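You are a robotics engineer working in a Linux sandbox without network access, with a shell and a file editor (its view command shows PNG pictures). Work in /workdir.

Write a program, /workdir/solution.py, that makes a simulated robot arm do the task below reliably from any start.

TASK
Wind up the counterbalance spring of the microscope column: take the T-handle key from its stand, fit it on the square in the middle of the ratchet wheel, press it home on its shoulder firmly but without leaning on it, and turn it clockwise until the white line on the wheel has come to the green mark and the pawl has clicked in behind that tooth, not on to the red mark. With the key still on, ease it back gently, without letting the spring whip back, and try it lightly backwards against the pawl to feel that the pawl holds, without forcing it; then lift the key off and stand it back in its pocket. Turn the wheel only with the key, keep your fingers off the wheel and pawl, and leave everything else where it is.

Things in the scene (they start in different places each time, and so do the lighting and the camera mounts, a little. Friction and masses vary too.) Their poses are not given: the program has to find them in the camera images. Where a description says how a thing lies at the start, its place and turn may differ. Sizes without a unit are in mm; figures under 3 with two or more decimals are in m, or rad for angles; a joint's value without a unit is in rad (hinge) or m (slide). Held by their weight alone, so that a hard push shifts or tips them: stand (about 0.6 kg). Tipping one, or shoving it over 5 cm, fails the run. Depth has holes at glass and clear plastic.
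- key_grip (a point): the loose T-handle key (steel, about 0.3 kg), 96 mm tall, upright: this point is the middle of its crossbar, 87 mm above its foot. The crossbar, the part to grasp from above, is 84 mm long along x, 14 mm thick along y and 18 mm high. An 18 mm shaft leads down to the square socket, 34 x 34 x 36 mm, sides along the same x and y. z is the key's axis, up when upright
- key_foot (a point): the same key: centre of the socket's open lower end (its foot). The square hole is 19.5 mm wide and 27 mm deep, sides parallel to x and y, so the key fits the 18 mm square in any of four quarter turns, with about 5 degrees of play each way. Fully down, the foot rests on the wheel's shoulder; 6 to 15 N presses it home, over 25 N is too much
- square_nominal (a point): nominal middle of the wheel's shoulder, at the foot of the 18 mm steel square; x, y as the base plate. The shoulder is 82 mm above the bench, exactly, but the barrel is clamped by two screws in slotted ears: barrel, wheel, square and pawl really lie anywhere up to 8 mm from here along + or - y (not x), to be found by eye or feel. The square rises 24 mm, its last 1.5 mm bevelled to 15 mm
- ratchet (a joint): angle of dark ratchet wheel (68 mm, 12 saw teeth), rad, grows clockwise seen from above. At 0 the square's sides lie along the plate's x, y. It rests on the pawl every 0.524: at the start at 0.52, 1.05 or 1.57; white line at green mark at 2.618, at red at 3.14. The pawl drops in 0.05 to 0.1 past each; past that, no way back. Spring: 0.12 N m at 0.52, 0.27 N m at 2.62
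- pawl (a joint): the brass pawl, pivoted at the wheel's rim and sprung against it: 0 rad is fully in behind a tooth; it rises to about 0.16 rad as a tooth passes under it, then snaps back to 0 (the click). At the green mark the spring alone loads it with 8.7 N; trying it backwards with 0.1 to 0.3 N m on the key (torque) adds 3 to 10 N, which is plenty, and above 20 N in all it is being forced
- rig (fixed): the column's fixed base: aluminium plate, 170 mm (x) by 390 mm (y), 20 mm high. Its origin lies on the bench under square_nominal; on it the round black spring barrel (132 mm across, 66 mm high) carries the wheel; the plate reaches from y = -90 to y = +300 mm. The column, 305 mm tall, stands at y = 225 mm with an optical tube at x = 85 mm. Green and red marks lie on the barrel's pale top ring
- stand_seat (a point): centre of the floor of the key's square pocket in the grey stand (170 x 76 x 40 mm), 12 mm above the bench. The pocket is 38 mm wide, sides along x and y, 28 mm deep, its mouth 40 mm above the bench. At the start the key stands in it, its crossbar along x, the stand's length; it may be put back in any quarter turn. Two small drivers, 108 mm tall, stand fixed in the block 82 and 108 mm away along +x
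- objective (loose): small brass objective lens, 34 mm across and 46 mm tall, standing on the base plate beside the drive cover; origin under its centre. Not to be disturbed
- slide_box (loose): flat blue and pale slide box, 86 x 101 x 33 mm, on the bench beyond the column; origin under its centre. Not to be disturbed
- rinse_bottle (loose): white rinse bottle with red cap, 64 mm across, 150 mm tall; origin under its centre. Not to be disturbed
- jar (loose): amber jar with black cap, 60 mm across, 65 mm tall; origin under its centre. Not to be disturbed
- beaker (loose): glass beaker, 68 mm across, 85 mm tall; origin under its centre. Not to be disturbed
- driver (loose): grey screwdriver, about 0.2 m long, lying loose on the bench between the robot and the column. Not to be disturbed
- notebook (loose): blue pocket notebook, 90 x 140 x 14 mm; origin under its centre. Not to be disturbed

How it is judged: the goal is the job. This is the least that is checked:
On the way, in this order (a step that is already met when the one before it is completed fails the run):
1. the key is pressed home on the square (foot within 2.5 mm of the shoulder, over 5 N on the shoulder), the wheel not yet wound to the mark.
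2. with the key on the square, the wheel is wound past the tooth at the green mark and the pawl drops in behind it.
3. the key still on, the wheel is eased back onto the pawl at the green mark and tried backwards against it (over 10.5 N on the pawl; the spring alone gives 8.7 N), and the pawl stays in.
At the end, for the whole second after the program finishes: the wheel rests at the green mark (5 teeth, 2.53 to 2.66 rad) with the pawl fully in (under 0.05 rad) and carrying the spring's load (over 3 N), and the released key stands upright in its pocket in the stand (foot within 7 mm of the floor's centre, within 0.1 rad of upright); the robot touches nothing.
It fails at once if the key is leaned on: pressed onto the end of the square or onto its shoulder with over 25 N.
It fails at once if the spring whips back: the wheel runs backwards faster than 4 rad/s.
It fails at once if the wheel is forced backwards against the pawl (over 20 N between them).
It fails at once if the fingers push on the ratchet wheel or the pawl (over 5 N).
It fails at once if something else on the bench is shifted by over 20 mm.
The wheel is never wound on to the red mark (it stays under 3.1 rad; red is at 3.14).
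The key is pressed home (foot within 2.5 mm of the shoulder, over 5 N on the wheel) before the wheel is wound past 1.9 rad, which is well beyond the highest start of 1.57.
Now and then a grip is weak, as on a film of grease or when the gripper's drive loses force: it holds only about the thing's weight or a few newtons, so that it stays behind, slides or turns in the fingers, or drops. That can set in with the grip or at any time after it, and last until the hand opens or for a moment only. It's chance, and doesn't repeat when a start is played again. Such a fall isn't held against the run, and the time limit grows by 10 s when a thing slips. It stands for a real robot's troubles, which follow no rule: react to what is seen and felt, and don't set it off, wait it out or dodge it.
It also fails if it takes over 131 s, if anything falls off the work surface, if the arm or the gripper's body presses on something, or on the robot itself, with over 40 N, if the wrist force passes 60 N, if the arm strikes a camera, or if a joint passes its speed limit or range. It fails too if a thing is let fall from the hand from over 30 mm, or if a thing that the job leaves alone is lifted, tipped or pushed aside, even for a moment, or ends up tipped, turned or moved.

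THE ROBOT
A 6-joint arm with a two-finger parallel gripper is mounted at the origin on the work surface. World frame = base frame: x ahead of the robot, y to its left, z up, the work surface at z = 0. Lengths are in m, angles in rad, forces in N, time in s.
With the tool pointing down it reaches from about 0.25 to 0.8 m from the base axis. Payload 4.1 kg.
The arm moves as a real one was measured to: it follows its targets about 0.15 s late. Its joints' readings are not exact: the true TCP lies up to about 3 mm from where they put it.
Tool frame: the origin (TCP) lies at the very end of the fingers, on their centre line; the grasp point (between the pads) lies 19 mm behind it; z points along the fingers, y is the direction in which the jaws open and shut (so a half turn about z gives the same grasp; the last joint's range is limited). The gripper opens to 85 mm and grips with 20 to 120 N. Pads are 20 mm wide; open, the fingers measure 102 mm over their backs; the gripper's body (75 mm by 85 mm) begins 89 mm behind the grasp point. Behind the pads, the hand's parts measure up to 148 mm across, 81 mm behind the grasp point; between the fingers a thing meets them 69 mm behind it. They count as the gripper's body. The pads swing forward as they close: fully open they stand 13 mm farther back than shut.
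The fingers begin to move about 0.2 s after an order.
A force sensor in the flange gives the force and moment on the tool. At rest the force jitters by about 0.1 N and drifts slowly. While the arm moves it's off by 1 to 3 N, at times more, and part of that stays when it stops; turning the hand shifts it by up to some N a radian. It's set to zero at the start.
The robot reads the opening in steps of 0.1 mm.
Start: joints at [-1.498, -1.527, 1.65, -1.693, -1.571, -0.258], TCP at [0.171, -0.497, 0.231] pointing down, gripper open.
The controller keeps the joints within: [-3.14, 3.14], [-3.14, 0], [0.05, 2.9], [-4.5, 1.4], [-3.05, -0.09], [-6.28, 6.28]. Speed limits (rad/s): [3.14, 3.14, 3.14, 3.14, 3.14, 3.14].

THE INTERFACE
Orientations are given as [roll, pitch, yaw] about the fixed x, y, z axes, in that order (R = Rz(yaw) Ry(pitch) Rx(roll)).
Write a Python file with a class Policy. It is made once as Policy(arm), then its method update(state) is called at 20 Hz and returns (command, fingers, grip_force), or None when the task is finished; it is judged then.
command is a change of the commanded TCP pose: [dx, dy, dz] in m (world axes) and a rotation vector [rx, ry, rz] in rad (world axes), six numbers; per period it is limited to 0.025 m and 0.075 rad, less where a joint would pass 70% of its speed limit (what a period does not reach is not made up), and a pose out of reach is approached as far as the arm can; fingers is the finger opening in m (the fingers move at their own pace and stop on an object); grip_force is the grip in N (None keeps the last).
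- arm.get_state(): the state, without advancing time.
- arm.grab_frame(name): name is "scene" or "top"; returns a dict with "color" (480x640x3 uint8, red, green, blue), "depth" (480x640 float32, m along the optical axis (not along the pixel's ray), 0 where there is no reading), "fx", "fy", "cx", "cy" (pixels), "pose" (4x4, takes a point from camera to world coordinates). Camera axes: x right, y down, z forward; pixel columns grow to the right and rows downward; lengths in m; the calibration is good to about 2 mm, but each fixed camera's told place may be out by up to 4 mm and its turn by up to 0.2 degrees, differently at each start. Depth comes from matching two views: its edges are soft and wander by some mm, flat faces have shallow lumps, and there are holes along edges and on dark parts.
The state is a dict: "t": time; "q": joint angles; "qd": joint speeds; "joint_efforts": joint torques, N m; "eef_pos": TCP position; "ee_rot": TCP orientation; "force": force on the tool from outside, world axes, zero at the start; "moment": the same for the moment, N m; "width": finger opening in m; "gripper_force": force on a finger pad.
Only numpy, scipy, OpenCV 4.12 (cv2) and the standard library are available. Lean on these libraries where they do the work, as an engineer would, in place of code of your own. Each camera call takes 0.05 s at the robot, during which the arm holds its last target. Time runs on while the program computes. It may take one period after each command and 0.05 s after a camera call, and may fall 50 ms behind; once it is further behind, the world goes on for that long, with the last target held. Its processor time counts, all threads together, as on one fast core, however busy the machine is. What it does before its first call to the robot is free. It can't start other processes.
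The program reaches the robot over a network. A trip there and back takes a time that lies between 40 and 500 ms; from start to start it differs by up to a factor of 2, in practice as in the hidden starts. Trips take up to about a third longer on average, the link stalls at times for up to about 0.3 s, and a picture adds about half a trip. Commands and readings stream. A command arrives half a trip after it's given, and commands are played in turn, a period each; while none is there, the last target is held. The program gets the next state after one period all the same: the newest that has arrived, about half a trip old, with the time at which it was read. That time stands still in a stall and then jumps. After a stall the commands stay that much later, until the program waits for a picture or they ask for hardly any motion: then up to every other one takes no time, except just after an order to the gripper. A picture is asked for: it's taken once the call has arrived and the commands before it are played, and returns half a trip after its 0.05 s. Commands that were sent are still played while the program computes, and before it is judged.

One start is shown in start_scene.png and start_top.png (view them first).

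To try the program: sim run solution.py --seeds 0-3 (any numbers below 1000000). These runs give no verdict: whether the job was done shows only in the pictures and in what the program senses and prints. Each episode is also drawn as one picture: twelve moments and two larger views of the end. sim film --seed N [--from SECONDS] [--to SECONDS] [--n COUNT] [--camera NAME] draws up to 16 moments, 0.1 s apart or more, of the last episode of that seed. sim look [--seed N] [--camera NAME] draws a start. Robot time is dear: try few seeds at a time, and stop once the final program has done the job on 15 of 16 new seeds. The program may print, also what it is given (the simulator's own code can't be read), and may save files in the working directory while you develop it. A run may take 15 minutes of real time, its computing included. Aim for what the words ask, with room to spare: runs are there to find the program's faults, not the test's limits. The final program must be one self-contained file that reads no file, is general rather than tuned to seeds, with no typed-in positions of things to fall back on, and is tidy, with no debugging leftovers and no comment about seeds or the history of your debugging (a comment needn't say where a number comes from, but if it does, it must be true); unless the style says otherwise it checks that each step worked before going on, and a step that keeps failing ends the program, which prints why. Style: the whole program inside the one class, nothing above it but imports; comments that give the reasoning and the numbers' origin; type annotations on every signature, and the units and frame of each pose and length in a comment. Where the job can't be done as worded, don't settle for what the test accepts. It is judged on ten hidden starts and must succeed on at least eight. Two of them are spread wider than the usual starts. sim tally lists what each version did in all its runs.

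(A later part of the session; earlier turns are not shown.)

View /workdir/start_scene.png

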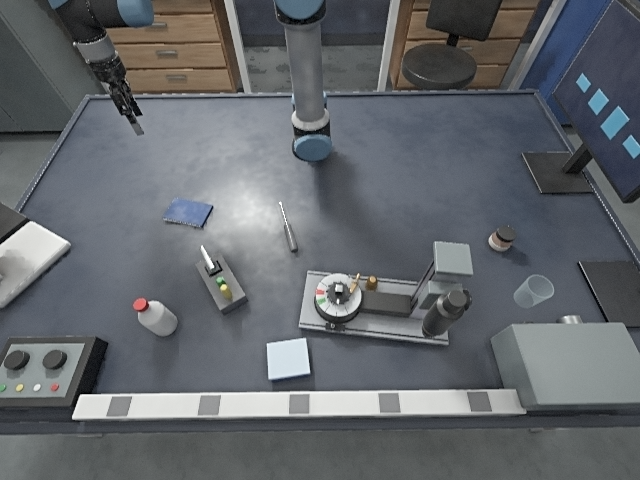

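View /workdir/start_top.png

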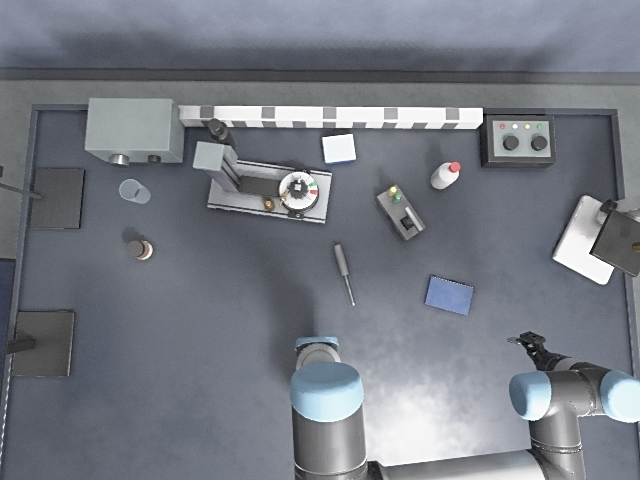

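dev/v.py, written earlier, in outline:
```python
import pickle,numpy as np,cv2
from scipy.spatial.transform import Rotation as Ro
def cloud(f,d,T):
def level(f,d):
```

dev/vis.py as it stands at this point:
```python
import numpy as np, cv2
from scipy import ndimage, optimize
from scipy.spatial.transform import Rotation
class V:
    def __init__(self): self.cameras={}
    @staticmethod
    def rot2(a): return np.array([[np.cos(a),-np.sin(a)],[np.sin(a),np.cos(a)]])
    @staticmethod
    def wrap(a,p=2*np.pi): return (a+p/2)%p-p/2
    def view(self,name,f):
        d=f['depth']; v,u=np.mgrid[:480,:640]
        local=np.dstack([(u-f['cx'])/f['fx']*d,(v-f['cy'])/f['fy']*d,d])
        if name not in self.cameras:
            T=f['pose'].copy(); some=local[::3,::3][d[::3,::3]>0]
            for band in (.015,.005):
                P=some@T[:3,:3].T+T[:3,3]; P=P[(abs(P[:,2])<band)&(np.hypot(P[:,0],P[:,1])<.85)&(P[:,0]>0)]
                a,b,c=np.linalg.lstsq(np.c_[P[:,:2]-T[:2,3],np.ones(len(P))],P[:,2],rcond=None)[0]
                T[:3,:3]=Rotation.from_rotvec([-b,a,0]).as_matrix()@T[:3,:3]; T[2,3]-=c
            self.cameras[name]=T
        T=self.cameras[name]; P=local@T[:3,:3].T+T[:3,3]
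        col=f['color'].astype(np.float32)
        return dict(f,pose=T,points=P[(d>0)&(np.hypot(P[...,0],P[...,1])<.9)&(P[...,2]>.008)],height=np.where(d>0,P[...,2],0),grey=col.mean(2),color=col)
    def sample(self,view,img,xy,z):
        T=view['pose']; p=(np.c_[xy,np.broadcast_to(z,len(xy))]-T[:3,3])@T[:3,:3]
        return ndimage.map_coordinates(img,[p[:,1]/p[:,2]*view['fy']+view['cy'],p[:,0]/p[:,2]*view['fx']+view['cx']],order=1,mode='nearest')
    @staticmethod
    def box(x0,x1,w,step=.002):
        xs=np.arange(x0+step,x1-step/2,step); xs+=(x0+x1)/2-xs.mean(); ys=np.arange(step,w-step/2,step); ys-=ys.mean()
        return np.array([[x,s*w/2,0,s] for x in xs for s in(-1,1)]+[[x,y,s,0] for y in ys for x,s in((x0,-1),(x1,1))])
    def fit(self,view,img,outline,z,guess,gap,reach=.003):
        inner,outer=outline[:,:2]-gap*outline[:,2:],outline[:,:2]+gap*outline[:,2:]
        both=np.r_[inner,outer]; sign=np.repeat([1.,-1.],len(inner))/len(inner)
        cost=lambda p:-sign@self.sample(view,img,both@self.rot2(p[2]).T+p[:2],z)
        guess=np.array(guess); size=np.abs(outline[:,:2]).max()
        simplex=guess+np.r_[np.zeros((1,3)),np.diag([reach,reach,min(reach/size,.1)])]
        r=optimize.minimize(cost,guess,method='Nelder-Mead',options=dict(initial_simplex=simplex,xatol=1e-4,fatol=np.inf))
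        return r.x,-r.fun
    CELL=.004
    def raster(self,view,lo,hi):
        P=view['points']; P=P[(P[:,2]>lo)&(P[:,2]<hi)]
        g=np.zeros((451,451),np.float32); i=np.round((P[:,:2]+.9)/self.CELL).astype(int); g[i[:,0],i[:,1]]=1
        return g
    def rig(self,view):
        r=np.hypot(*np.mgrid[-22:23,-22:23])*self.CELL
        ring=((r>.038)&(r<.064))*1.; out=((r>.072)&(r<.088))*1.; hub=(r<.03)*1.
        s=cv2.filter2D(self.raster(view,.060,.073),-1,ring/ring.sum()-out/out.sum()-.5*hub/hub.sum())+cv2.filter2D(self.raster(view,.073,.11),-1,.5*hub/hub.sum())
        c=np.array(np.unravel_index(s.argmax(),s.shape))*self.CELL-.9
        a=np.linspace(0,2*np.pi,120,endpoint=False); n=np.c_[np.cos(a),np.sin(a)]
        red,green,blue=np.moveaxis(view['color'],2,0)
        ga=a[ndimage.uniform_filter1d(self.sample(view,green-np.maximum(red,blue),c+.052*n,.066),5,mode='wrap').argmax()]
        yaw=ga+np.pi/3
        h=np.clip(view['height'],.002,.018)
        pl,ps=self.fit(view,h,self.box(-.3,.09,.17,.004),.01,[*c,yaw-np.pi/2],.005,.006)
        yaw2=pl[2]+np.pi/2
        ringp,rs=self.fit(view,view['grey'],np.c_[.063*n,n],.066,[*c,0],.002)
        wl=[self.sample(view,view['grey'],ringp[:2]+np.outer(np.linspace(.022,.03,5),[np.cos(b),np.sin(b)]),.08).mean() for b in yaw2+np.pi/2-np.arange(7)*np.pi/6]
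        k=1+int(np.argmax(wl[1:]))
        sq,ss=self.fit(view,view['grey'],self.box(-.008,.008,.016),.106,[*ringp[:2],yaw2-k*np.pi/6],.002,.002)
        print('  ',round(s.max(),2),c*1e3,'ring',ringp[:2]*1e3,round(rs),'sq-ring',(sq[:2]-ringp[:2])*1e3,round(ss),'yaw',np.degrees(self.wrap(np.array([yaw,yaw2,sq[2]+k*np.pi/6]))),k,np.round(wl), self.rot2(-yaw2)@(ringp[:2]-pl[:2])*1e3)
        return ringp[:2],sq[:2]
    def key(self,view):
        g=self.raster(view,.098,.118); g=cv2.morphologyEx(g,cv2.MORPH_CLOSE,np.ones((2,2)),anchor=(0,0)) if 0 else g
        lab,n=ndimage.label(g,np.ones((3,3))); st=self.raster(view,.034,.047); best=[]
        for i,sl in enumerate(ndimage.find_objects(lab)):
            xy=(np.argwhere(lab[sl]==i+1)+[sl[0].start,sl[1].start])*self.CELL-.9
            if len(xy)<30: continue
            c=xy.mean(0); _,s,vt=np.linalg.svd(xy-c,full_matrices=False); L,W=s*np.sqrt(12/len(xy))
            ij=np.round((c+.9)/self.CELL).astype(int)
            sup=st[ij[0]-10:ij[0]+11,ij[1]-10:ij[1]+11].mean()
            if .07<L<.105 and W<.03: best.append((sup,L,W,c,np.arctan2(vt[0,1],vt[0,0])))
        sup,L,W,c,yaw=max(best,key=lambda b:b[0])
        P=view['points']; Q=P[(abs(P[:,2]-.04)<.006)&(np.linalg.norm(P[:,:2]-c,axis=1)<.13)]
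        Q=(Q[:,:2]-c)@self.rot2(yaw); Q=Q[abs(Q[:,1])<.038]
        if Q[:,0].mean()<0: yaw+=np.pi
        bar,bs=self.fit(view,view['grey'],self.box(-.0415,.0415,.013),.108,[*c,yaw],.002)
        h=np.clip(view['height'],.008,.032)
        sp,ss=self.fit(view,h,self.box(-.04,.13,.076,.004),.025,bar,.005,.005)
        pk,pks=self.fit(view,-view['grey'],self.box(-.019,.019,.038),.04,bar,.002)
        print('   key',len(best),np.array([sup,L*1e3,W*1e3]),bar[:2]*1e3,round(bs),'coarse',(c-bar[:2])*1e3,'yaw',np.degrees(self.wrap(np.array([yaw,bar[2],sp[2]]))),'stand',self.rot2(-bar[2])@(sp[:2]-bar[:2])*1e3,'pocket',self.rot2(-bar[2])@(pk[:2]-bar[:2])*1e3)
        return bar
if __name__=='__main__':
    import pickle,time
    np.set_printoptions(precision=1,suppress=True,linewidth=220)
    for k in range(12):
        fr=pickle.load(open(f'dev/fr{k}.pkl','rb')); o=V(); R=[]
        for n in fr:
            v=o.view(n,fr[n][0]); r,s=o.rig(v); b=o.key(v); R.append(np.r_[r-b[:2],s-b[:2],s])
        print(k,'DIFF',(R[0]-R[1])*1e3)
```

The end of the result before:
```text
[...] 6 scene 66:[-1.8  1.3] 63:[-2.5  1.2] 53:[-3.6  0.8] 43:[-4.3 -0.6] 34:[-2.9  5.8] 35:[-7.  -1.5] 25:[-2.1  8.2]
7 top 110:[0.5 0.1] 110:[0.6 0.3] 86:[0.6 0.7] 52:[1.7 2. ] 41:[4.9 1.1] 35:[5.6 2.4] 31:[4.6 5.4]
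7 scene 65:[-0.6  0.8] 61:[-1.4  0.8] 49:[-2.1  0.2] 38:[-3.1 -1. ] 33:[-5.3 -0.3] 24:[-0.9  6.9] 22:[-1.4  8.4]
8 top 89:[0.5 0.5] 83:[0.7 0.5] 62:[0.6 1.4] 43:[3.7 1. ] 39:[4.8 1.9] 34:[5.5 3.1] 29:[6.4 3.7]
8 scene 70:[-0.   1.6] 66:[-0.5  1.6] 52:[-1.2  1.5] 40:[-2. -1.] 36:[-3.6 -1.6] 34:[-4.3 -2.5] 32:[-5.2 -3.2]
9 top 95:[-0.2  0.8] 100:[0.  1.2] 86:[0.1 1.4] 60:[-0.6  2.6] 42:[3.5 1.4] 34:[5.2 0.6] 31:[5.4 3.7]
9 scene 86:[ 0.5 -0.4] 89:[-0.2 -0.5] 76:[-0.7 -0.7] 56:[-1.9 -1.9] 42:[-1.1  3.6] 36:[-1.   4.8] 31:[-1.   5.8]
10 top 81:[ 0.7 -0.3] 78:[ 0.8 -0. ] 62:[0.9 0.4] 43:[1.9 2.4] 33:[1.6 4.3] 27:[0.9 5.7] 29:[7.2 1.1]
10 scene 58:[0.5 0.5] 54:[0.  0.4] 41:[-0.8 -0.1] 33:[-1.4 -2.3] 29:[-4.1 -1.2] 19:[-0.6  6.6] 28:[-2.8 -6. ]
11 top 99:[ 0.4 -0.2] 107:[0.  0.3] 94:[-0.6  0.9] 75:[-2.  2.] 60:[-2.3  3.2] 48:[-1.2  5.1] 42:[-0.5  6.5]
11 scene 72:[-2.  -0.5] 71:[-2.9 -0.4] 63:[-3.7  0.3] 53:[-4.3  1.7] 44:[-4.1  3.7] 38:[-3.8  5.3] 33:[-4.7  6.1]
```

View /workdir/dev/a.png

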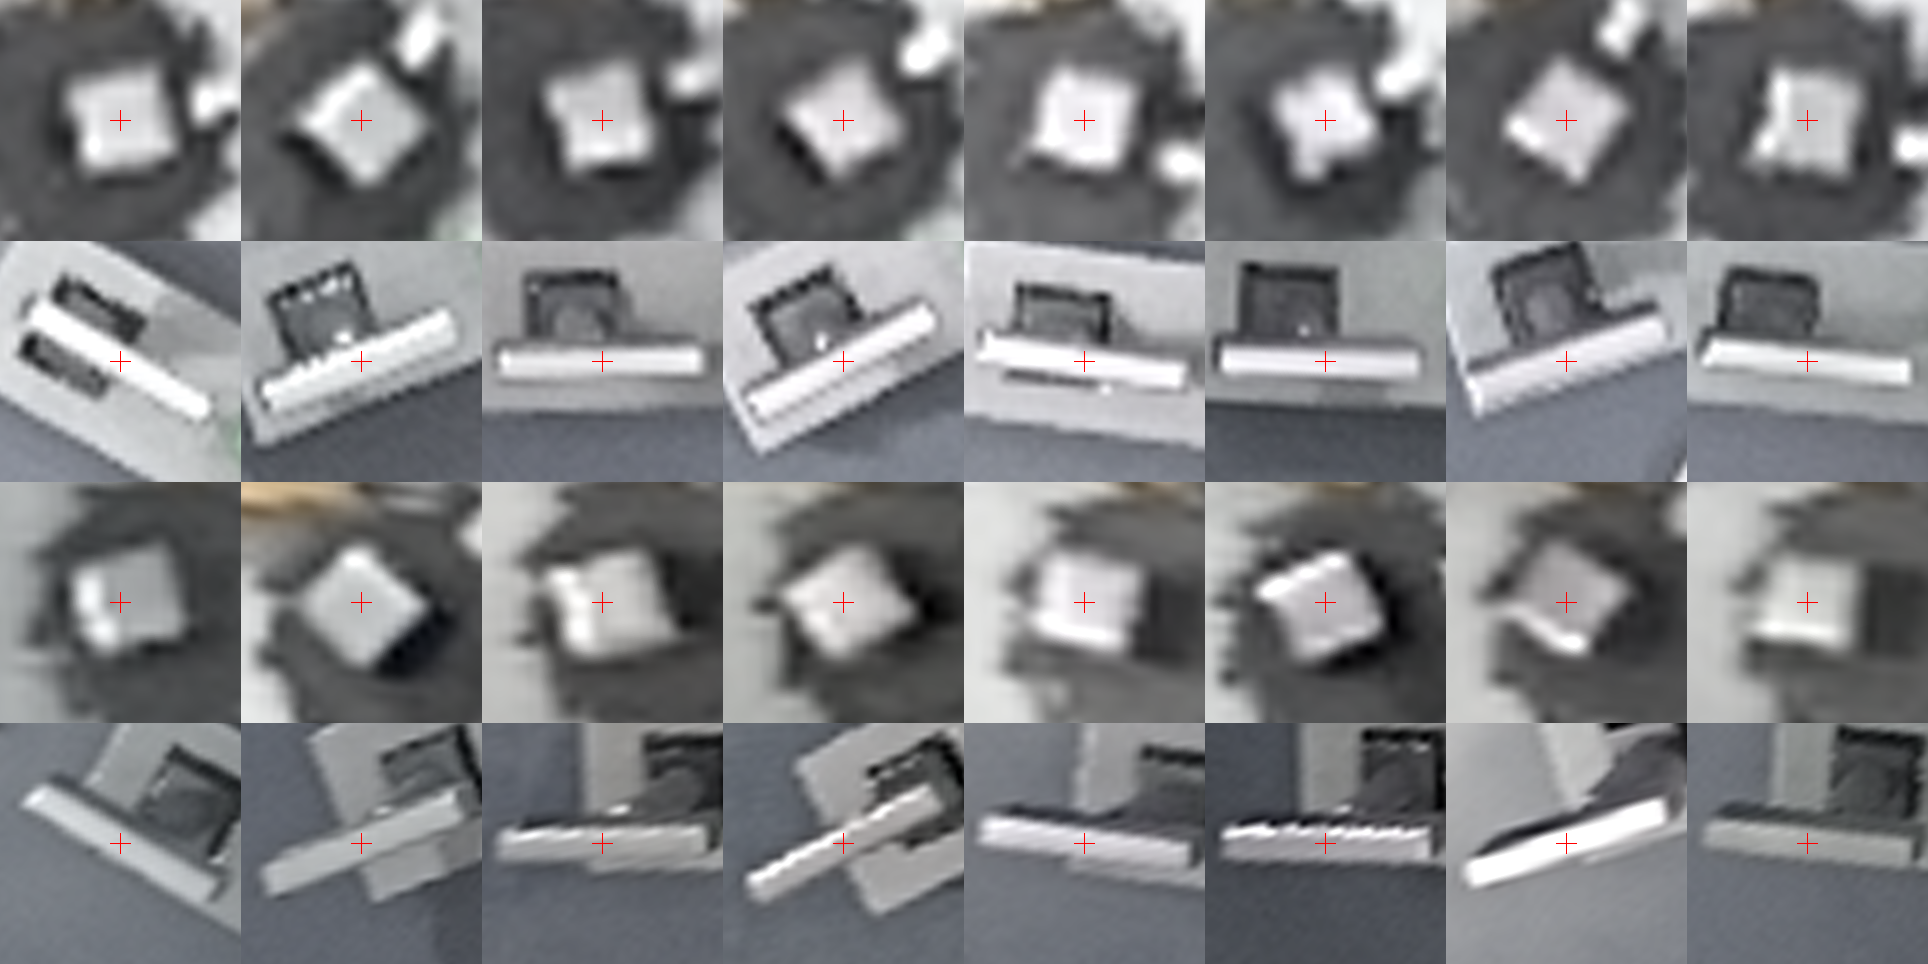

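```bash
cd /workdir; sed -i 's/np.c_\[.063\*n,n\]/np.c_[.060*n,n]/; s/return ringp\[:2\],sq\[:2\]/self.k=k;self.yaw=yaw2\n        return ringp[:2],sq[:2]/' dev/vis.py
sed '/^if __name__/,$d' dev/vis.py > dev/e1.py; cat >> dev/e1.py <<'E'
import pickle
class Policy(V):
    def __init__(s,arm):
        V.__init__(s); s.arm=arm; s.st=arm.get_state(); s.pos=s.st['eef_pos'].copy(); s.yaw_c=s.st['ee_rot'][2]; s.open=.085; s.grip=60; s.log=[]; s.fr=[]; s.tag=''
        s.g=s.job()
    def update(s,st):
        s.st=st; s.log.append(dict(st,cmd=s.pos.copy(),cyaw=s.yaw_c,tag=s.tag))
        r=next(s.g,None)
        if r is None: pickle.dump((s.log,s.fr),open('/workdir/dev/e1.pkl','wb'))
        return r
    def step(s,p,y):
        c=np.r_[p-s.pos,0,0,y-s.yaw_c]; s.pos=np.array(p); s.yaw_c=y; return c,s.open,s.grip
    def wait(s,t):
        for i in range(round(t*20)): yield s.step(s.pos,s.yaw_c)
    def move(s,p,y=None,v=.2,w=.8):
        y=s.yaw_c if y is None else y; p0,y0=s.pos,s.yaw_c; p=np.array(p)
        n=int(20*max(1.5*np.linalg.norm(p-p0)/v,1.5*abs(y-y0)/w,.3))
        for u in np.arange(1,n+1)/n:
            u=u*u*(3-2*u); yield s.step(p0+u*(p-p0),y0+u*(y-y0))
    def snap(s):
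        s.fr.append((dict(s.st),{n:s.arm.grab_frame(n) for n in('top','scene')}))
    def job(s):
        s.snap(); S=[];B=[]
        for n,f in s.fr[0][1].items():
            v=s.view(n,f); S.append(np.mean(s.rig(v),0)); B.append(s.key(v))
        sq=np.mean(S,0); b=np.mean(B,0); b[2]=s.wrap(b[2],np.pi)
        s.tag='go'; s.open=.045
        yield from s.move([*b[:2],.16],b[2]); yield from s.move([*b[:2],.093],v=.1); yield from s.wait(1)
        s.tag='close'; s.open=0; yield from s.wait(1.5); s.snap()
        s.tag='press'
        for i in range(6):
            f0=s.st['force'][2]
            yield s.step(s.pos-[0,0,.0003],s.yaw_c); yield from s.wait(.9)
            if s.st['force'][2]>18: break
        s.tag='lift'; yield from s.move([*b[:2],.21],v=.1); yield from s.wait(1)
        y=s.yaw-s.k*np.pi/6; y=np.pi/2+s.wrap(y-np.pi/2,np.pi/2)
        s.tag='carry'; yield from s.move([*sq,.21],y); yield from s.move([*sq,.193]); yield from s.wait(1); s.snap()
        s.tag='down'
        f0=s.st['force'].copy()
        while s.st['force'][2]-f0[2]<3 and s.pos[2]>.16:
            yield s.step(s.pos-[0,0,.00005 if s.pos[2]>.183 or s.pos[2]<.166 else .0002],s.yaw_c)
        yield from s.wait(1); s.snap()
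        if s.pos[2]<.168:
            s.tag='wind'; y0=s.yaw_c; T=(5-s.k)*np.pi/6+.3
            yield from s.move(s.pos,y0-T,w=.6); yield from s.wait(1); s.snap()
            s.tag='back'; m0=None
            for i in range(120):
                yield s.step(s.pos,s.yaw_c+(.004))
            yield from s.wait(1)
E
sed -i "s/                yield s.step(s.pos,s.yaw_c+(.004))/                yield s.step(s.pos,s.yaw_c+(.004))\n                if s.st['moment'][2]<-.08: break/" dev/e1.py
sim run dev/e1.py --seeds 0-0
cat > dev/pl.py <<'E'
import pickle,sys,numpy as np
np.set_printoptions(precision=2,suppress=True,linewidth=220,sign=' ',floatmode='fixed')
log,fr=pickle.load(open(sys.argv[1],'rb')); n=int(sys.argv[2]); a,b=(float(x) for x in sys.argv[3:5]) if len(sys.argv)>3 else (0,999)
for l in log[::n]:
  if a<=l['t']<=b: print(f"{l['t']:.2f} {l['tag'][:9]} z{l['cmd'][2]*1e3:.2f}",(l['eef_pos']-l['cmd'])*1e3,f"y{l['cyaw']:.3f} {l['ee_rot'][2]:.3f} F",l['force'],'M',' '.join(f'{m:.3f}' for m in l['moment']),f"w{l['width']*1e3:.1f} g{l['gripper_force']:.0f}")
E
python3 dev/pl.py dev/e1.pkl 5; ls pics
```

```text
seed 0: ran (35.83 s, 0.15 s of it while the program computed)
  peaks (forces smoothed over 0.04 s; joint_speed as a share of its limit): {'wrist_N': 21.56, 'joint_speed': 0.21}
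  printed:
       1.25 [644.  92.] ring [644.51548331  90.563372  ] 97 sq-ring [-0.60596599 -0.28781688] 102 yaw [-15.         -16.5825163  -22.37786438] 2 [ 79.  88. 224.  85.  95.  88. 100.] [-1.92485529  4.85534095]
       key 1 [ 0.48299319 75.12636288  9.69703886] [ 602.09099123 -158.44652071] 74 coarse [-1.29099123 -1.19792374] yaw [-29.61263232 -30.00605024 -28.4770331 ] stand [-2.79895655 -0.83831891] pocket [-0.4450339  0.0274892]
       1.32 [640.  88.] ring [640.96175348  88.75776035] 64 sq-ring [-1.0325903  -1.14032584] 83 yaw [-18.         -16.93340269 -14.9838266 ] 2 [ 73.  70. 192.  71.  75.  75.  78.] [1.37421717 5.54851976]
       key 1 [ 0.569161   81.2922413  15.70141685] [ 598.12201965 -160.43530356] 67 coarse [ 4.05519554 -0.57735467] yaw [-28.27784063 -30.11373106 -28.0223415 ] stand [-6.50881094 -3.7587096 ] pocket [-0.31427553  1.22838472]
seed 0 drawn, picture: /workdir/pics/film_13_0.png
1 run
0.00  z231.15 [ 0.00  0.00  0.00] y-1.240 -1.240 F [ 0.00  0.00  0.00] M -0.000 -0.001 0.000 w85.4 g0
1.52 go z230.39 [-4.61 -3.61  0.77] y-1.232 -1.240 F [-0.10 -0.01 -0.04] M -0.001 -0.001 -0.006 w85.4 g0
1.82 go z228.24 [-17.58 -13.81   2.92] y-1.211 -1.240 F [ 0.11 -0.11 -0.11] M -0.003 -0.004 -0.006 w85.4 g0
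2.04 go z224.88 [-35.58 -27.93   5.88] y-1.177 -1.236 F [-0.25 -0.05 -0.57] M -0.022 0.034 0.006 w72.0 g0
2.27 go z220.52 [-52.87 -41.51   8.73] y-1.133 -1.221 F [-0.76  0.24  0.20] M -0.024 0.059 0.005 w45.1 g0
2.52 go z215.35 [-67.62 -53.16  11.20] y-1.081 -1.194 F [-1.18 -0.45 -0.18] M -0.021 0.038 -0.002 w45.1 g0
2.77 go z209.55 [-78.17 -61.51  12.98] y-1.023 -1.153 F [-0.69  0.20 -1.08] M -0.005 0.051 -0.004 w45.1 g0
3.08 go z203.33 [-80.16 -63.15  13.31] y-0.960 -1.094 F [-1.39  0.60  0.39] M -0.010 0.052 -0.005 w45.1 g0
3.29 go z196.88 [-96.73 -76.14  16.06] y-0.895 -1.057 F [-1.95 -0.41 -0.38] M -0.039 0.099 0.005 w45.1 g0
3.58 go z190.39 [-95.99 -75.67  15.94] y-0.830 -0.990 F [-2.00 -0.42 -0.33] M -0.004 0.083 0.010 w45.1 g0
3.80 go z184.05 [-99.80 -78.70  16.56] y-0.766 -0.933 F [-2.17 -0.52  0.37] M -0.009 0.089 0.011 w45.1 g0
4.02 go z178.06 [-102.06  -80.49   16.97] y-0.706 -0.876 F [-3.37  0.87  0.32] M 0.010 0.103 0.012 w45.1 g0
4.28 go z172.62 [-94.71 -74.70  15.76] y-0.651 -0.809 F [-3.03 -0.29  0.62] M -0.007 0.106 0.005 w45.1 g0
4.56 go z167.91 [-80.69 -63.65  13.43] y-0.604 -0.739 F [-3.14  0.72 -0.81] M -0.009 0.119 0.019 w45.1 g0
4.74 go z164.13 [-77.73 -61.30  12.96] y-0.566 -0.696 F [-3.87 -1.11  0.12] M -0.014 0.131 0.010 w45.1 g0
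5.02 go z161.47 [-58.78 -46.37   9.80] y-0.539 -0.637 F [-3.96 -1.03 -0.20] M -0.022 0.144 0.018 w45.1 g0
5.23 go z160.12 [-43.29 -34.14   7.22] y-0.526 -0.598 F [-4.18 -1.26 -0.13] M -0.012 0.132 0.022 w45.1 g0
5.58 go z155.93 [-16.00 -12.61   6.74] y-0.525 -0.551 F [-4.96 -0.66  0.07] M -0.014 0.139 0.027 w45.1 g0
5.83 go z136.42 [-4.05 -3.16 24.23] y-0.525 -0.531 F [-4.84 -1.00 -0.11] M -0.003 0.146 0.028 w45.1 g0
6.03 go z111.88 [-0.40 -0.33 47.86] y-0.525 -0.525 F [-4.86 -0.72  0.15] M -0.021 0.164 0.030 w45.1 g0
6.32 go z94.88 [ 0.09 -0.05 52.72] y-0.525 -0.525 F [-5.26 -1.01  1.01] M -0.008 0.153 0.031 w45.1 g0
6.54 go z93.00 [ 0.08 -0.04 34.43] y-0.525 -0.525 F [-5.31 -1.13  0.41] M -0.025 0.153 0.029 w45.1 g0
6.80 go z93.00 [  0.00   0.00  11.20] y-0.525 -0.525 F [-5.15 -0.77  0.07] M -0.016 0.175 0.041 w45.1 g0
7.01 go z93.00 [-0.07  0.02  1.40] y-0.525 -0.525 F [-4.91 -0.95  0.10] M -0.034 0.164 0.020 w45.1 g0
7.33 go z93.00 [ 0.01  0.01  0.01] y-0.525 -0.525 F [-4.63 -0.46  0.43] M -0.020 0.154 0.026 w45.1 g0
7.58 close z93.00 [ 0.00  0.01 -0.00] y-0.525 -0.525 F [-4.63 -0.61  0.35] M -0.025 0.157 0.026 w45.1 g0
7.81 close z93.00 [ 0.00 -0.01  0.00] y-0.525 -0.525 F [-4.70 -0.74  0.12] M -0.014 0.156 0.025 w45.1 g0
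8.07 close z93.00 [-0.00  0.00 -0.00] y-0.525 -0.525 F [-4.48 -0.39  0.24] M -0.029 0.141 0.024 w44.4 g0
8.32 close z93.00 [ 0.21  0.07  0.20] y-0.525 -0.525 F [-4.66  1.09  5.99] M 0.507 0.133 0.003 w10.0 g55
8.57 close z93.00 [ 0.21  0.11  0.29] y-0.525 -0.525 F [-4.59  0.66  3.56] M 0.404 0.107 0.007 w9.6 g62
8.83 close z93.00 [ 0.21  0.10  0.29] y-0.525 -0.525 F [-4.74  0.46  3.53] M 0.399 0.099 0.020 w9.6 g62
10.43 press z92.70 [ 0.21  0.09  0.60] y-0.525 -0.525 F [-4.42  0.39  3.58] M 0.407 0.100 0.012 w9.6 g62
10.67 press z92.70 [ 0.20  0.10  0.57] y-0.525 -0.525 F [-4.56  0.60  3.54] M 0.403 0.089 0.021 w9.6 g62
10.93 press z92.70 [ 0.30  0.07  0.54] y-0.525 -0.525 F [-5.32  0.98  6.08] M 0.513 0.318 0.007 w9.6 g62
11.16 press z92.70 [ 0.30  0.05  0.53] y-0.525 -0.525 F [-5.52  0.96  6.49] M 0.531 0.337 0.014 w9.6 g62
11.40 press z92.40 [ 0.30  0.07  0.84] y-0.525 -0.525 F [-5.45  0.88  6.74] M 0.525 0.335 0.008 w9.6 g62
11.67 press z92.40 [ 0.30  0.06  0.83] y-0.525 -0.525 F [-5.49  0.77  6.52] M 0.528 0.342 0.014 w9.6 g62
11.88 press z92.40 [ 0.37  0.06  0.79] y-0.525 -0.525 F [-5.73  1.26  8.60] M 0.656 0.486 -0.002 w9.6 g62
12.15 press z92.40 [ 0.41  0.05  0.78] y-0.525 -0.524 F [-5.74  1.54  9.21] M 0.688 0.552 0.005 w9.6 g62
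12.42 press z92.10 [ 0.40  0.06  1.08] y-0.525 -0.524 F [-5.86  1.52  8.92] M 0.702 0.561 0.005 w9.6 g62
12.68 press z92.10 [ 0.43  0.06  1.04] y-0.525 -0.524 F [-5.93  1.83 10.55] M 0.775 0.633 0.008 w9.6 g62
12.89 press z92.10 [ 0.50  0.02  1.04] y-0.525 -0.524 F [-6.37  2.08 12.14] M 0.858 0.771 0.001 w9.6 g62
13.17 press z91.80 [ 0.50  0.03  1.33] y-0.525 -0.524 F [-6.33  2.38 12.33] M 0.873 0.769 0.004 w9.6 g62
13.43 press z91.80 [ 0.50  0.04  1.32] y-0.525 -0.524 F [-6.30  2.10 12.15] M 0.866 0.775 0.001 w9.6 g62
13.67 press z91.80 [ 0.52  0.03  1.29] y-0.525 -0.524 F [-6.38  2.46 13.51] M 0.937 0.850 0.008 w9.6 g63
13.93 press z91.80 [ 0.59  0.03  1.26] y-0.525 -0.524 F [-6.80  2.52 15.33] M 1.026 0.997 0.008 w9.6 g63
14.17 press z91.50 [ 0.59  0.03  1.56] y-0.525 -0.524 F [-7.01  2.85 15.16] M 1.023 1.007 0.005 w9.6 g63
14.35 press z91.50 [ 0.60  0.03  1.57] y-0.525 -0.524 F [-6.98  2.53 15.25] M 1.037 1.002 0.001 w9.6 g63
14.65 press z91.50 [ 0.64  0.02  1.53] y-0.525 -0.524 F [-7.29  2.87 16.67] M 1.118 1.107 0.003 w9.6 g63
14.91 press z91.50 [ 0.70  0.01  1.52] y-0.525 -0.524 F [-7.75  3.33 17.95] M 1.185 1.245 -0.002 w9.6 g63
15.18 press z91.20 [ 0.69  0.01  1.83] y-0.525 -0.524 F [-7.76  3.34 17.99] M 1.198 1.237 0.001 w9.6 g63
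15.43 press z91.20 [ 0.70  0.01  1.81] y-0.525 -0.524 F [-7.74  3.29 17.97] M 1.190 1.246 -0.001 w9.6 g63
15.68 press z91.20 [ 0.78  0.00  1.77] y-0.525 -0.524 F [-7.82  3.65 20.84] M 1.346 1.462 0.004 w9.6 g63
15.93 press z91.20 [ 0.79  0.01  1.76] y-0.525 -0.524 F [-8.25  3.68 20.74] M 1.351 1.492 0.003 w9.6 g63
16.18 lift z95.50 [ 0.79 -0.00 -2.54] y-0.525 -0.524 F [-8.29  3.65 21.08] M 1.346 1.486 -0.008 w9.6 g63
16.37 lift z110.73 [  0.79  -0.01 -17.76] y-0.525 -0.524 F [-8.14  3.62 21.06] M 1.340 1.484 -0.003 w9.6 g63
16.67 lift z133.02 [ -0.19   0.12 -38.55] y-0.525 -0.525 F [-4.89 -0.40 -3.03] M -0.025 0.190 0.031 w9.6 g61
16.90 lift z158.22 [ -0.22   0.09 -55.75] y-0.525 -0.525 F [-3.98 -0.68 -3.47] M -0.035 0.148 0.022 w9.6 g61
17.17 lift z182.17 [ -0.14   0.06 -59.66] y-0.525 -0.525 F [-4.88 -0.57 -3.00] M -0.031 0.162 0.022 w9.6 g61
17.38 lift z200.72 [ -0.09   0.03 -58.21] y-0.525 -0.525 F [-4.83 -1.04 -3.90] M -0.037 0.154 0.023 w9.6 g61
17.68 lift z209.71 [ -0.05   0.02 -37.42] y-0.525 -0.525 F [-5.30 -0.09 -3.36] M -0.032 0.159 0.025 w9.6 g61
17.88 lift z210.00 [ -0.05   0.02 -19.74] y-0.525 -0.525 F [-4.50 -0.37 -3.34] M -0.042 0.154 0.025 w9.6 g61
18.16 lift z210.00 [-0.06  0.02 -3.99] y-0.525 -0.525 F [-4.88 -0.74 -3.32] M -0.036 0.151 0.028 w9.6 g61
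18.38 lift z210.00 [-0.09  0.05 -0.55] y-0.525 -0.525 F [-4.86 -0.79 -3.07] M -0.048 0.151 0.018 w9.6 g61
18.66 lift z210.00 [-0.12  0.07 -0.31] y-0.525 -0.525 F [-4.51 -1.00 -3.59] M -0.040 0.150 0.031 w9.6 g61
18.93 carry z210.00 [-0.38 -1.47 -0.31] y-0.510 -0.525 F [-4.86 -1.03 -3.19] M -0.056 0.150 0.022 w9.6 g61
19.15 carry z210.00 [-1.38 -7.37 -0.31] y-0.455 -0.525 F [-4.41 -0.98 -3.27] M -0.054 0.148 0.026 w9.6 g61
19.43 carry z210.00 [ -2.91 -16.31  -0.32] y-0.364 -0.516 F [-4.84 -0.94 -3.34] M -0.071 0.155 0.024 w9.6 g61
19.64 carry z210.00 [ -4.51 -25.84  -0.31] y-0.241 -0.482 F [-5.24 -0.61 -2.71] M -0.053 0.173 0.035 w9.6 g61
19.91 carry z210.00 [ -5.72 -32.96  -0.31] y-0.092 -0.400 F [-5.59 -1.99 -2.72] M -0.081 0.182 0.028 w9.6 g61
20.17 carry z210.00 [ -6.69 -38.74  -0.29] y0.078 -0.284 F [-6.10 -2.75 -2.62] M -0.099 0.202 0.043 w9.6 g61
20.42 carry z210.00 [ -7.49 -43.50  -0.29] y0.263 -0.144 F [-6.44 -2.65 -2.88] M -0.106 0.207 0.047 w9.6 g61
20.67 carry z210.00 [ -8.16 -47.39  -0.29] y0.457 0.014 F [-7.15 -3.62 -3.44] M -0.145 0.248 0.061 w9.6 g61
20.88 carry z210.00 [ -9.21 -53.66  -0.30] y0.657 0.156 F [-7.39 -4.98 -2.92] M -0.169 0.261 0.075 w9.6 g61
21.18 carry z210.00 [ -8.78 -51.09  -0.30] y0.856 0.378 F [-8.20 -6.33 -2.62] M -0.200 0.286 0.096 w9.6 g61
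21.38 carry z210.00 [ -9.65 -56.34  -0.29] y1.050 0.523 F [-8.49 -6.89 -2.72] M -0.259 0.257 0.096 w9.6 g61
21.65 carry z210.00 [ -9.00 -52.45  -0.31] y1.232 0.742 F [-8.15 -7.39 -2.66] M -0.290 0.257 0.105 w9.6 g61
21.93 carry z210.00 [ -8.08 -47.03  -0.30] y1.398 0.958 F [-7.17 -9.05 -1.64] M -0.328 0.240 0.121 w9.6 g61
22.15 carry z210.00 [ -7.62 -44.31  -0.30] y1.542 1.128 F [ -7.02 -10.51  -3.39] M -0.365 0.228 0.123 w9.6 g61
22.38 carry z210.00 [ -6.77 -39.25  -0.30] y1.659 1.292 F [ -6.10 -11.09  -3.07] M -0.384 0.189 0.122 w9.6 g61
22.67 carry z210.00 [ -5.79 -33.25  -0.31] y1.744 1.433 F [ -5.69 -12.89  -2.81] M -0.493 0.170 0.127 w9.6 g61
22.89 carry z210.00 [ -4.59 -26.42  -0.29] y1.791 1.544 F [ -4.32 -11.86  -2.78] M -0.426 0.142 0.131 w9.6 g61
23.15 carry z205.59 [ -2.59 -14.58   4.09] y1.799 1.662 F [ -4.22 -12.52  -3.09] M -0.433 0.123 0.133 w9.6 g61
23.43 carry z193.00 [-1.00 -5.07 16.67] y1.799 1.751 F [ -3.43 -13.04  -2.59] M -0.430 0.100 0.135 w9.6 g61
23.62 carry z193.00 [-0.35 -1.25 16.69] y1.799 1.787 F [ -3.15 -13.58  -3.13] M -0.448 0.103 0.136 w9.6 g61
23.92 carry z193.00 [-0.05 -0.04  8.96] y1.799 1.798 F [ -3.04 -13.35  -2.74] M -0.441 0.103 0.118 w9.6 g61
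24.06 carry z193.00 [-0.19 -0.01  1.68] y1.799 1.799 F [ -3.24 -13.00  -3.56] M -0.453 0.090 0.131 w9.6 g61
25.70 down z192.95 [-0.15  0.01 -0.28] y1.799 1.799 F [ -3.08 -13.24  -2.14] M -0.456 0.097 0.130 w9.6 g61
25.91 down z192.70 [-0.14 -0.00 -0.02] y1.799 1.799 F [ -3.16 -13.13  -2.22] M -0.456 0.107 0.121 w9.6 g61
26.23 down z192.45 [-0.13  0.00  0.22] y1.799 1.799 F [ -2.95 -13.03  -2.21] M -0.458 0.095 0.134 w9.6 g61
26.47 down z192.20 [-0.15  0.01  0.22] y1.799 1.799 F [ -2.88 -13.26  -2.31] M -0.458 0.092 0.133 w9.6 g61
26.73 down z191.95 [-0.15  0.01  0.21] y1.799 1.799 F [ -3.13 -13.22  -2.31] M -0.459 0.101 0.123 w9.6 g61
26.92 down z191.70 [-0.15  0.01  0.28] y1.799 1.799 F [ -3.22 -13.35  -2.53] M -0.460 0.101 0.129 w9.6 g61
27.23 down z191.45 [-0.14  0.02  0.24] y1.799 1.799 F [ -3.38 -13.07  -2.50] M -0.450 0.101 0.129 w9.6 g61
27.43 down z191.20 [-0.14  0.00  0.36] y1.799 1.799 F [ -2.93 -13.13  -2.40] M -0.460 0.093 0.134 w9.6 g61
27.71 down z190.95 [-0.15  0.01  0.27] y1.799 1.799 F [ -3.42 -13.00  -2.21] M -0.448 0.095 0.133 w9.6 g61
27.95 down z190.70 [-0.14  0.00  0.30] y1.799 1.799 F [ -3.21 -13.31  -2.25] M -0.458 0.112 0.135 w9.6 g61
28.23 down z190.45 [-0.14  0.02  0.25] y1.799 1.799 F [ -3.39 -13.06  -2.48] M -0.445 0.114 0.129 w9.6 g61
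28.42 down z190.20 [-0.15  0.01  0.31] y1.799 1.799 F [ -3.58 -12.81  -2.14] M -0.447 0.105 0.124 w9.6 g61
28.70 down z189.95 [-0.16  0.01  0.25] y1.799 1.799 F [ -3.09 -13.04  -2.47] M -0.445 0.100 0.138 w9.6 g61
28.93 down z189.70 [-0.15  0.01  0.38] y1.799 1.799 F [ -3.14 -13.02  -2.33] M -0.443 0.087 0.123 w9.6 g61
29.17 down z189.45 [-0.15  0.00  0.34] y1.799 1.799 F [ -3.18 -13.18  -2.57] M -0.450 0.104 0.120 w9.6 g61
29.44 down z189.20 [-0.15  0.01  0.27] y1.799 1.799 F [ -3.31 -12.95  -2.78] M -0.444 0.102 0.125 w9.6 g61
29.70 down z188.95 [-0.15  0.01  0.24] y1.799 1.799 F [ -3.06 -13.02  -2.88] M -0.444 0.099 0.132 w9.6 g61
29.97 down z188.70 [-0.14  0.00  0.22] y1.799 1.799 F [ -3.07 -12.58  -2.45] M -0.449 0.091 0.128 w9.6 g61
30.15 down z188.45 [-0.14  0.00  0.29] y1.799 1.799 F [ -3.34 -13.11  -2.36] M -0.444 0.099 0.133 w9.6 g61
30.48 down z188.20 [-0.15  0.01  0.23] y1.799 1.799 F [ -3.18 -12.95  -2.69] M -0.448 0.097 0.131 w9.6 g61
30.69 down z187.95 [-0.14  0.01  0.34] y1.799 1.799 F [ -3.08 -13.14  -2.38] M -0.445 0.096 0.123 w9.6 g61
30.98 down z187.70 [-0.15  0.00  0.28] y1.799 1.799 F [ -3.42 -13.18  -2.19] M -0.448 0.098 0.130 w9.6 g61
31.20 down z187.45 [-0.15  0.02  0.28] y1.799 1.799 F [ -2.97 -12.88  -2.22] M -0.445 0.084 0.126 w9.6 g61
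31.45 down z187.20 [-0.15  0.01  0.24] y1.799 1.799 F [ -2.88 -13.07  -2.20] M -0.447 0.092 0.125 w9.6 g61
31.71 down z186.95 [-0.12 -0.01  0.32] y1.799 1.799 F [ -3.48 -13.08  -1.33] M -0.469 0.206 0.136 w9.6 g61
31.82 down z186.70 [-0.11 -0.00  0.52] y1.799 1.799 F [ -3.35 -13.12  -0.21] M -0.495 0.279 0.132 w9.6 g61
32.22 down z186.65 [-0.04 -0.04  0.47] y1.799 1.799 F [ -3.85 -13.33   2.10] M -0.525 0.465 0.142 w9.6 g61
32.47 down z186.65 [ 0.03 -0.06  0.41] y1.799 1.799 F [ -4.43 -13.63   4.29] M -0.555 0.601 0.136 w9.6 g62
32.70 down z186.65 [ 0.04 -0.06  0.39] y1.799 1.799 F [ -4.43 -13.54   4.73] M -0.568 0.657 0.140 w9.6 g62
32.98 down z186.65 [ 0.05 -0.08  0.39] y1.799 1.799 F [ -4.66 -13.43   4.90] M -0.565 0.670 0.145 w9.6 g62
film_13_0.png
```

View /workdir/pics/film_13_0.png

```bash
cd /workdir; cat > dev/v4.py <<'E'
from vis import *
import pickle,sys
from v import ortho
log,fr=pickle.load(open(sys.argv[1],'rb')); o=V(); rows=[]
for n in fr[0][1]: o.view(n,fr[0][1][n])
for st,F in fr[1:]:
    row=[]
    for n,f in F.items():
        v=o.view(n,f); p=st['eef_pos']
        z=np.clip((v['height']-p[2]+.1)/0.16*255,0,255).astype(np.uint8);z=cv2.applyColorMap(z,cv2.COLORMAP_TURBO); z[f['depth']==0]=0
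        for im in (f['color'][...,::-1].copy(),z):
            im=ortho(v,im,v['pose'],p,p[2]+.015,.1,.0005); cv2.drawMarker(im,(200,200),(0,0,255),markerSize=8); row.append(im)
    rows.append(np.hstack(row))
cv2.imwrite('dev/a.png',np.vstack(rows))
E
python3 dev/v4.py dev/e1.pkl
```

View /workdir/dev/a.png

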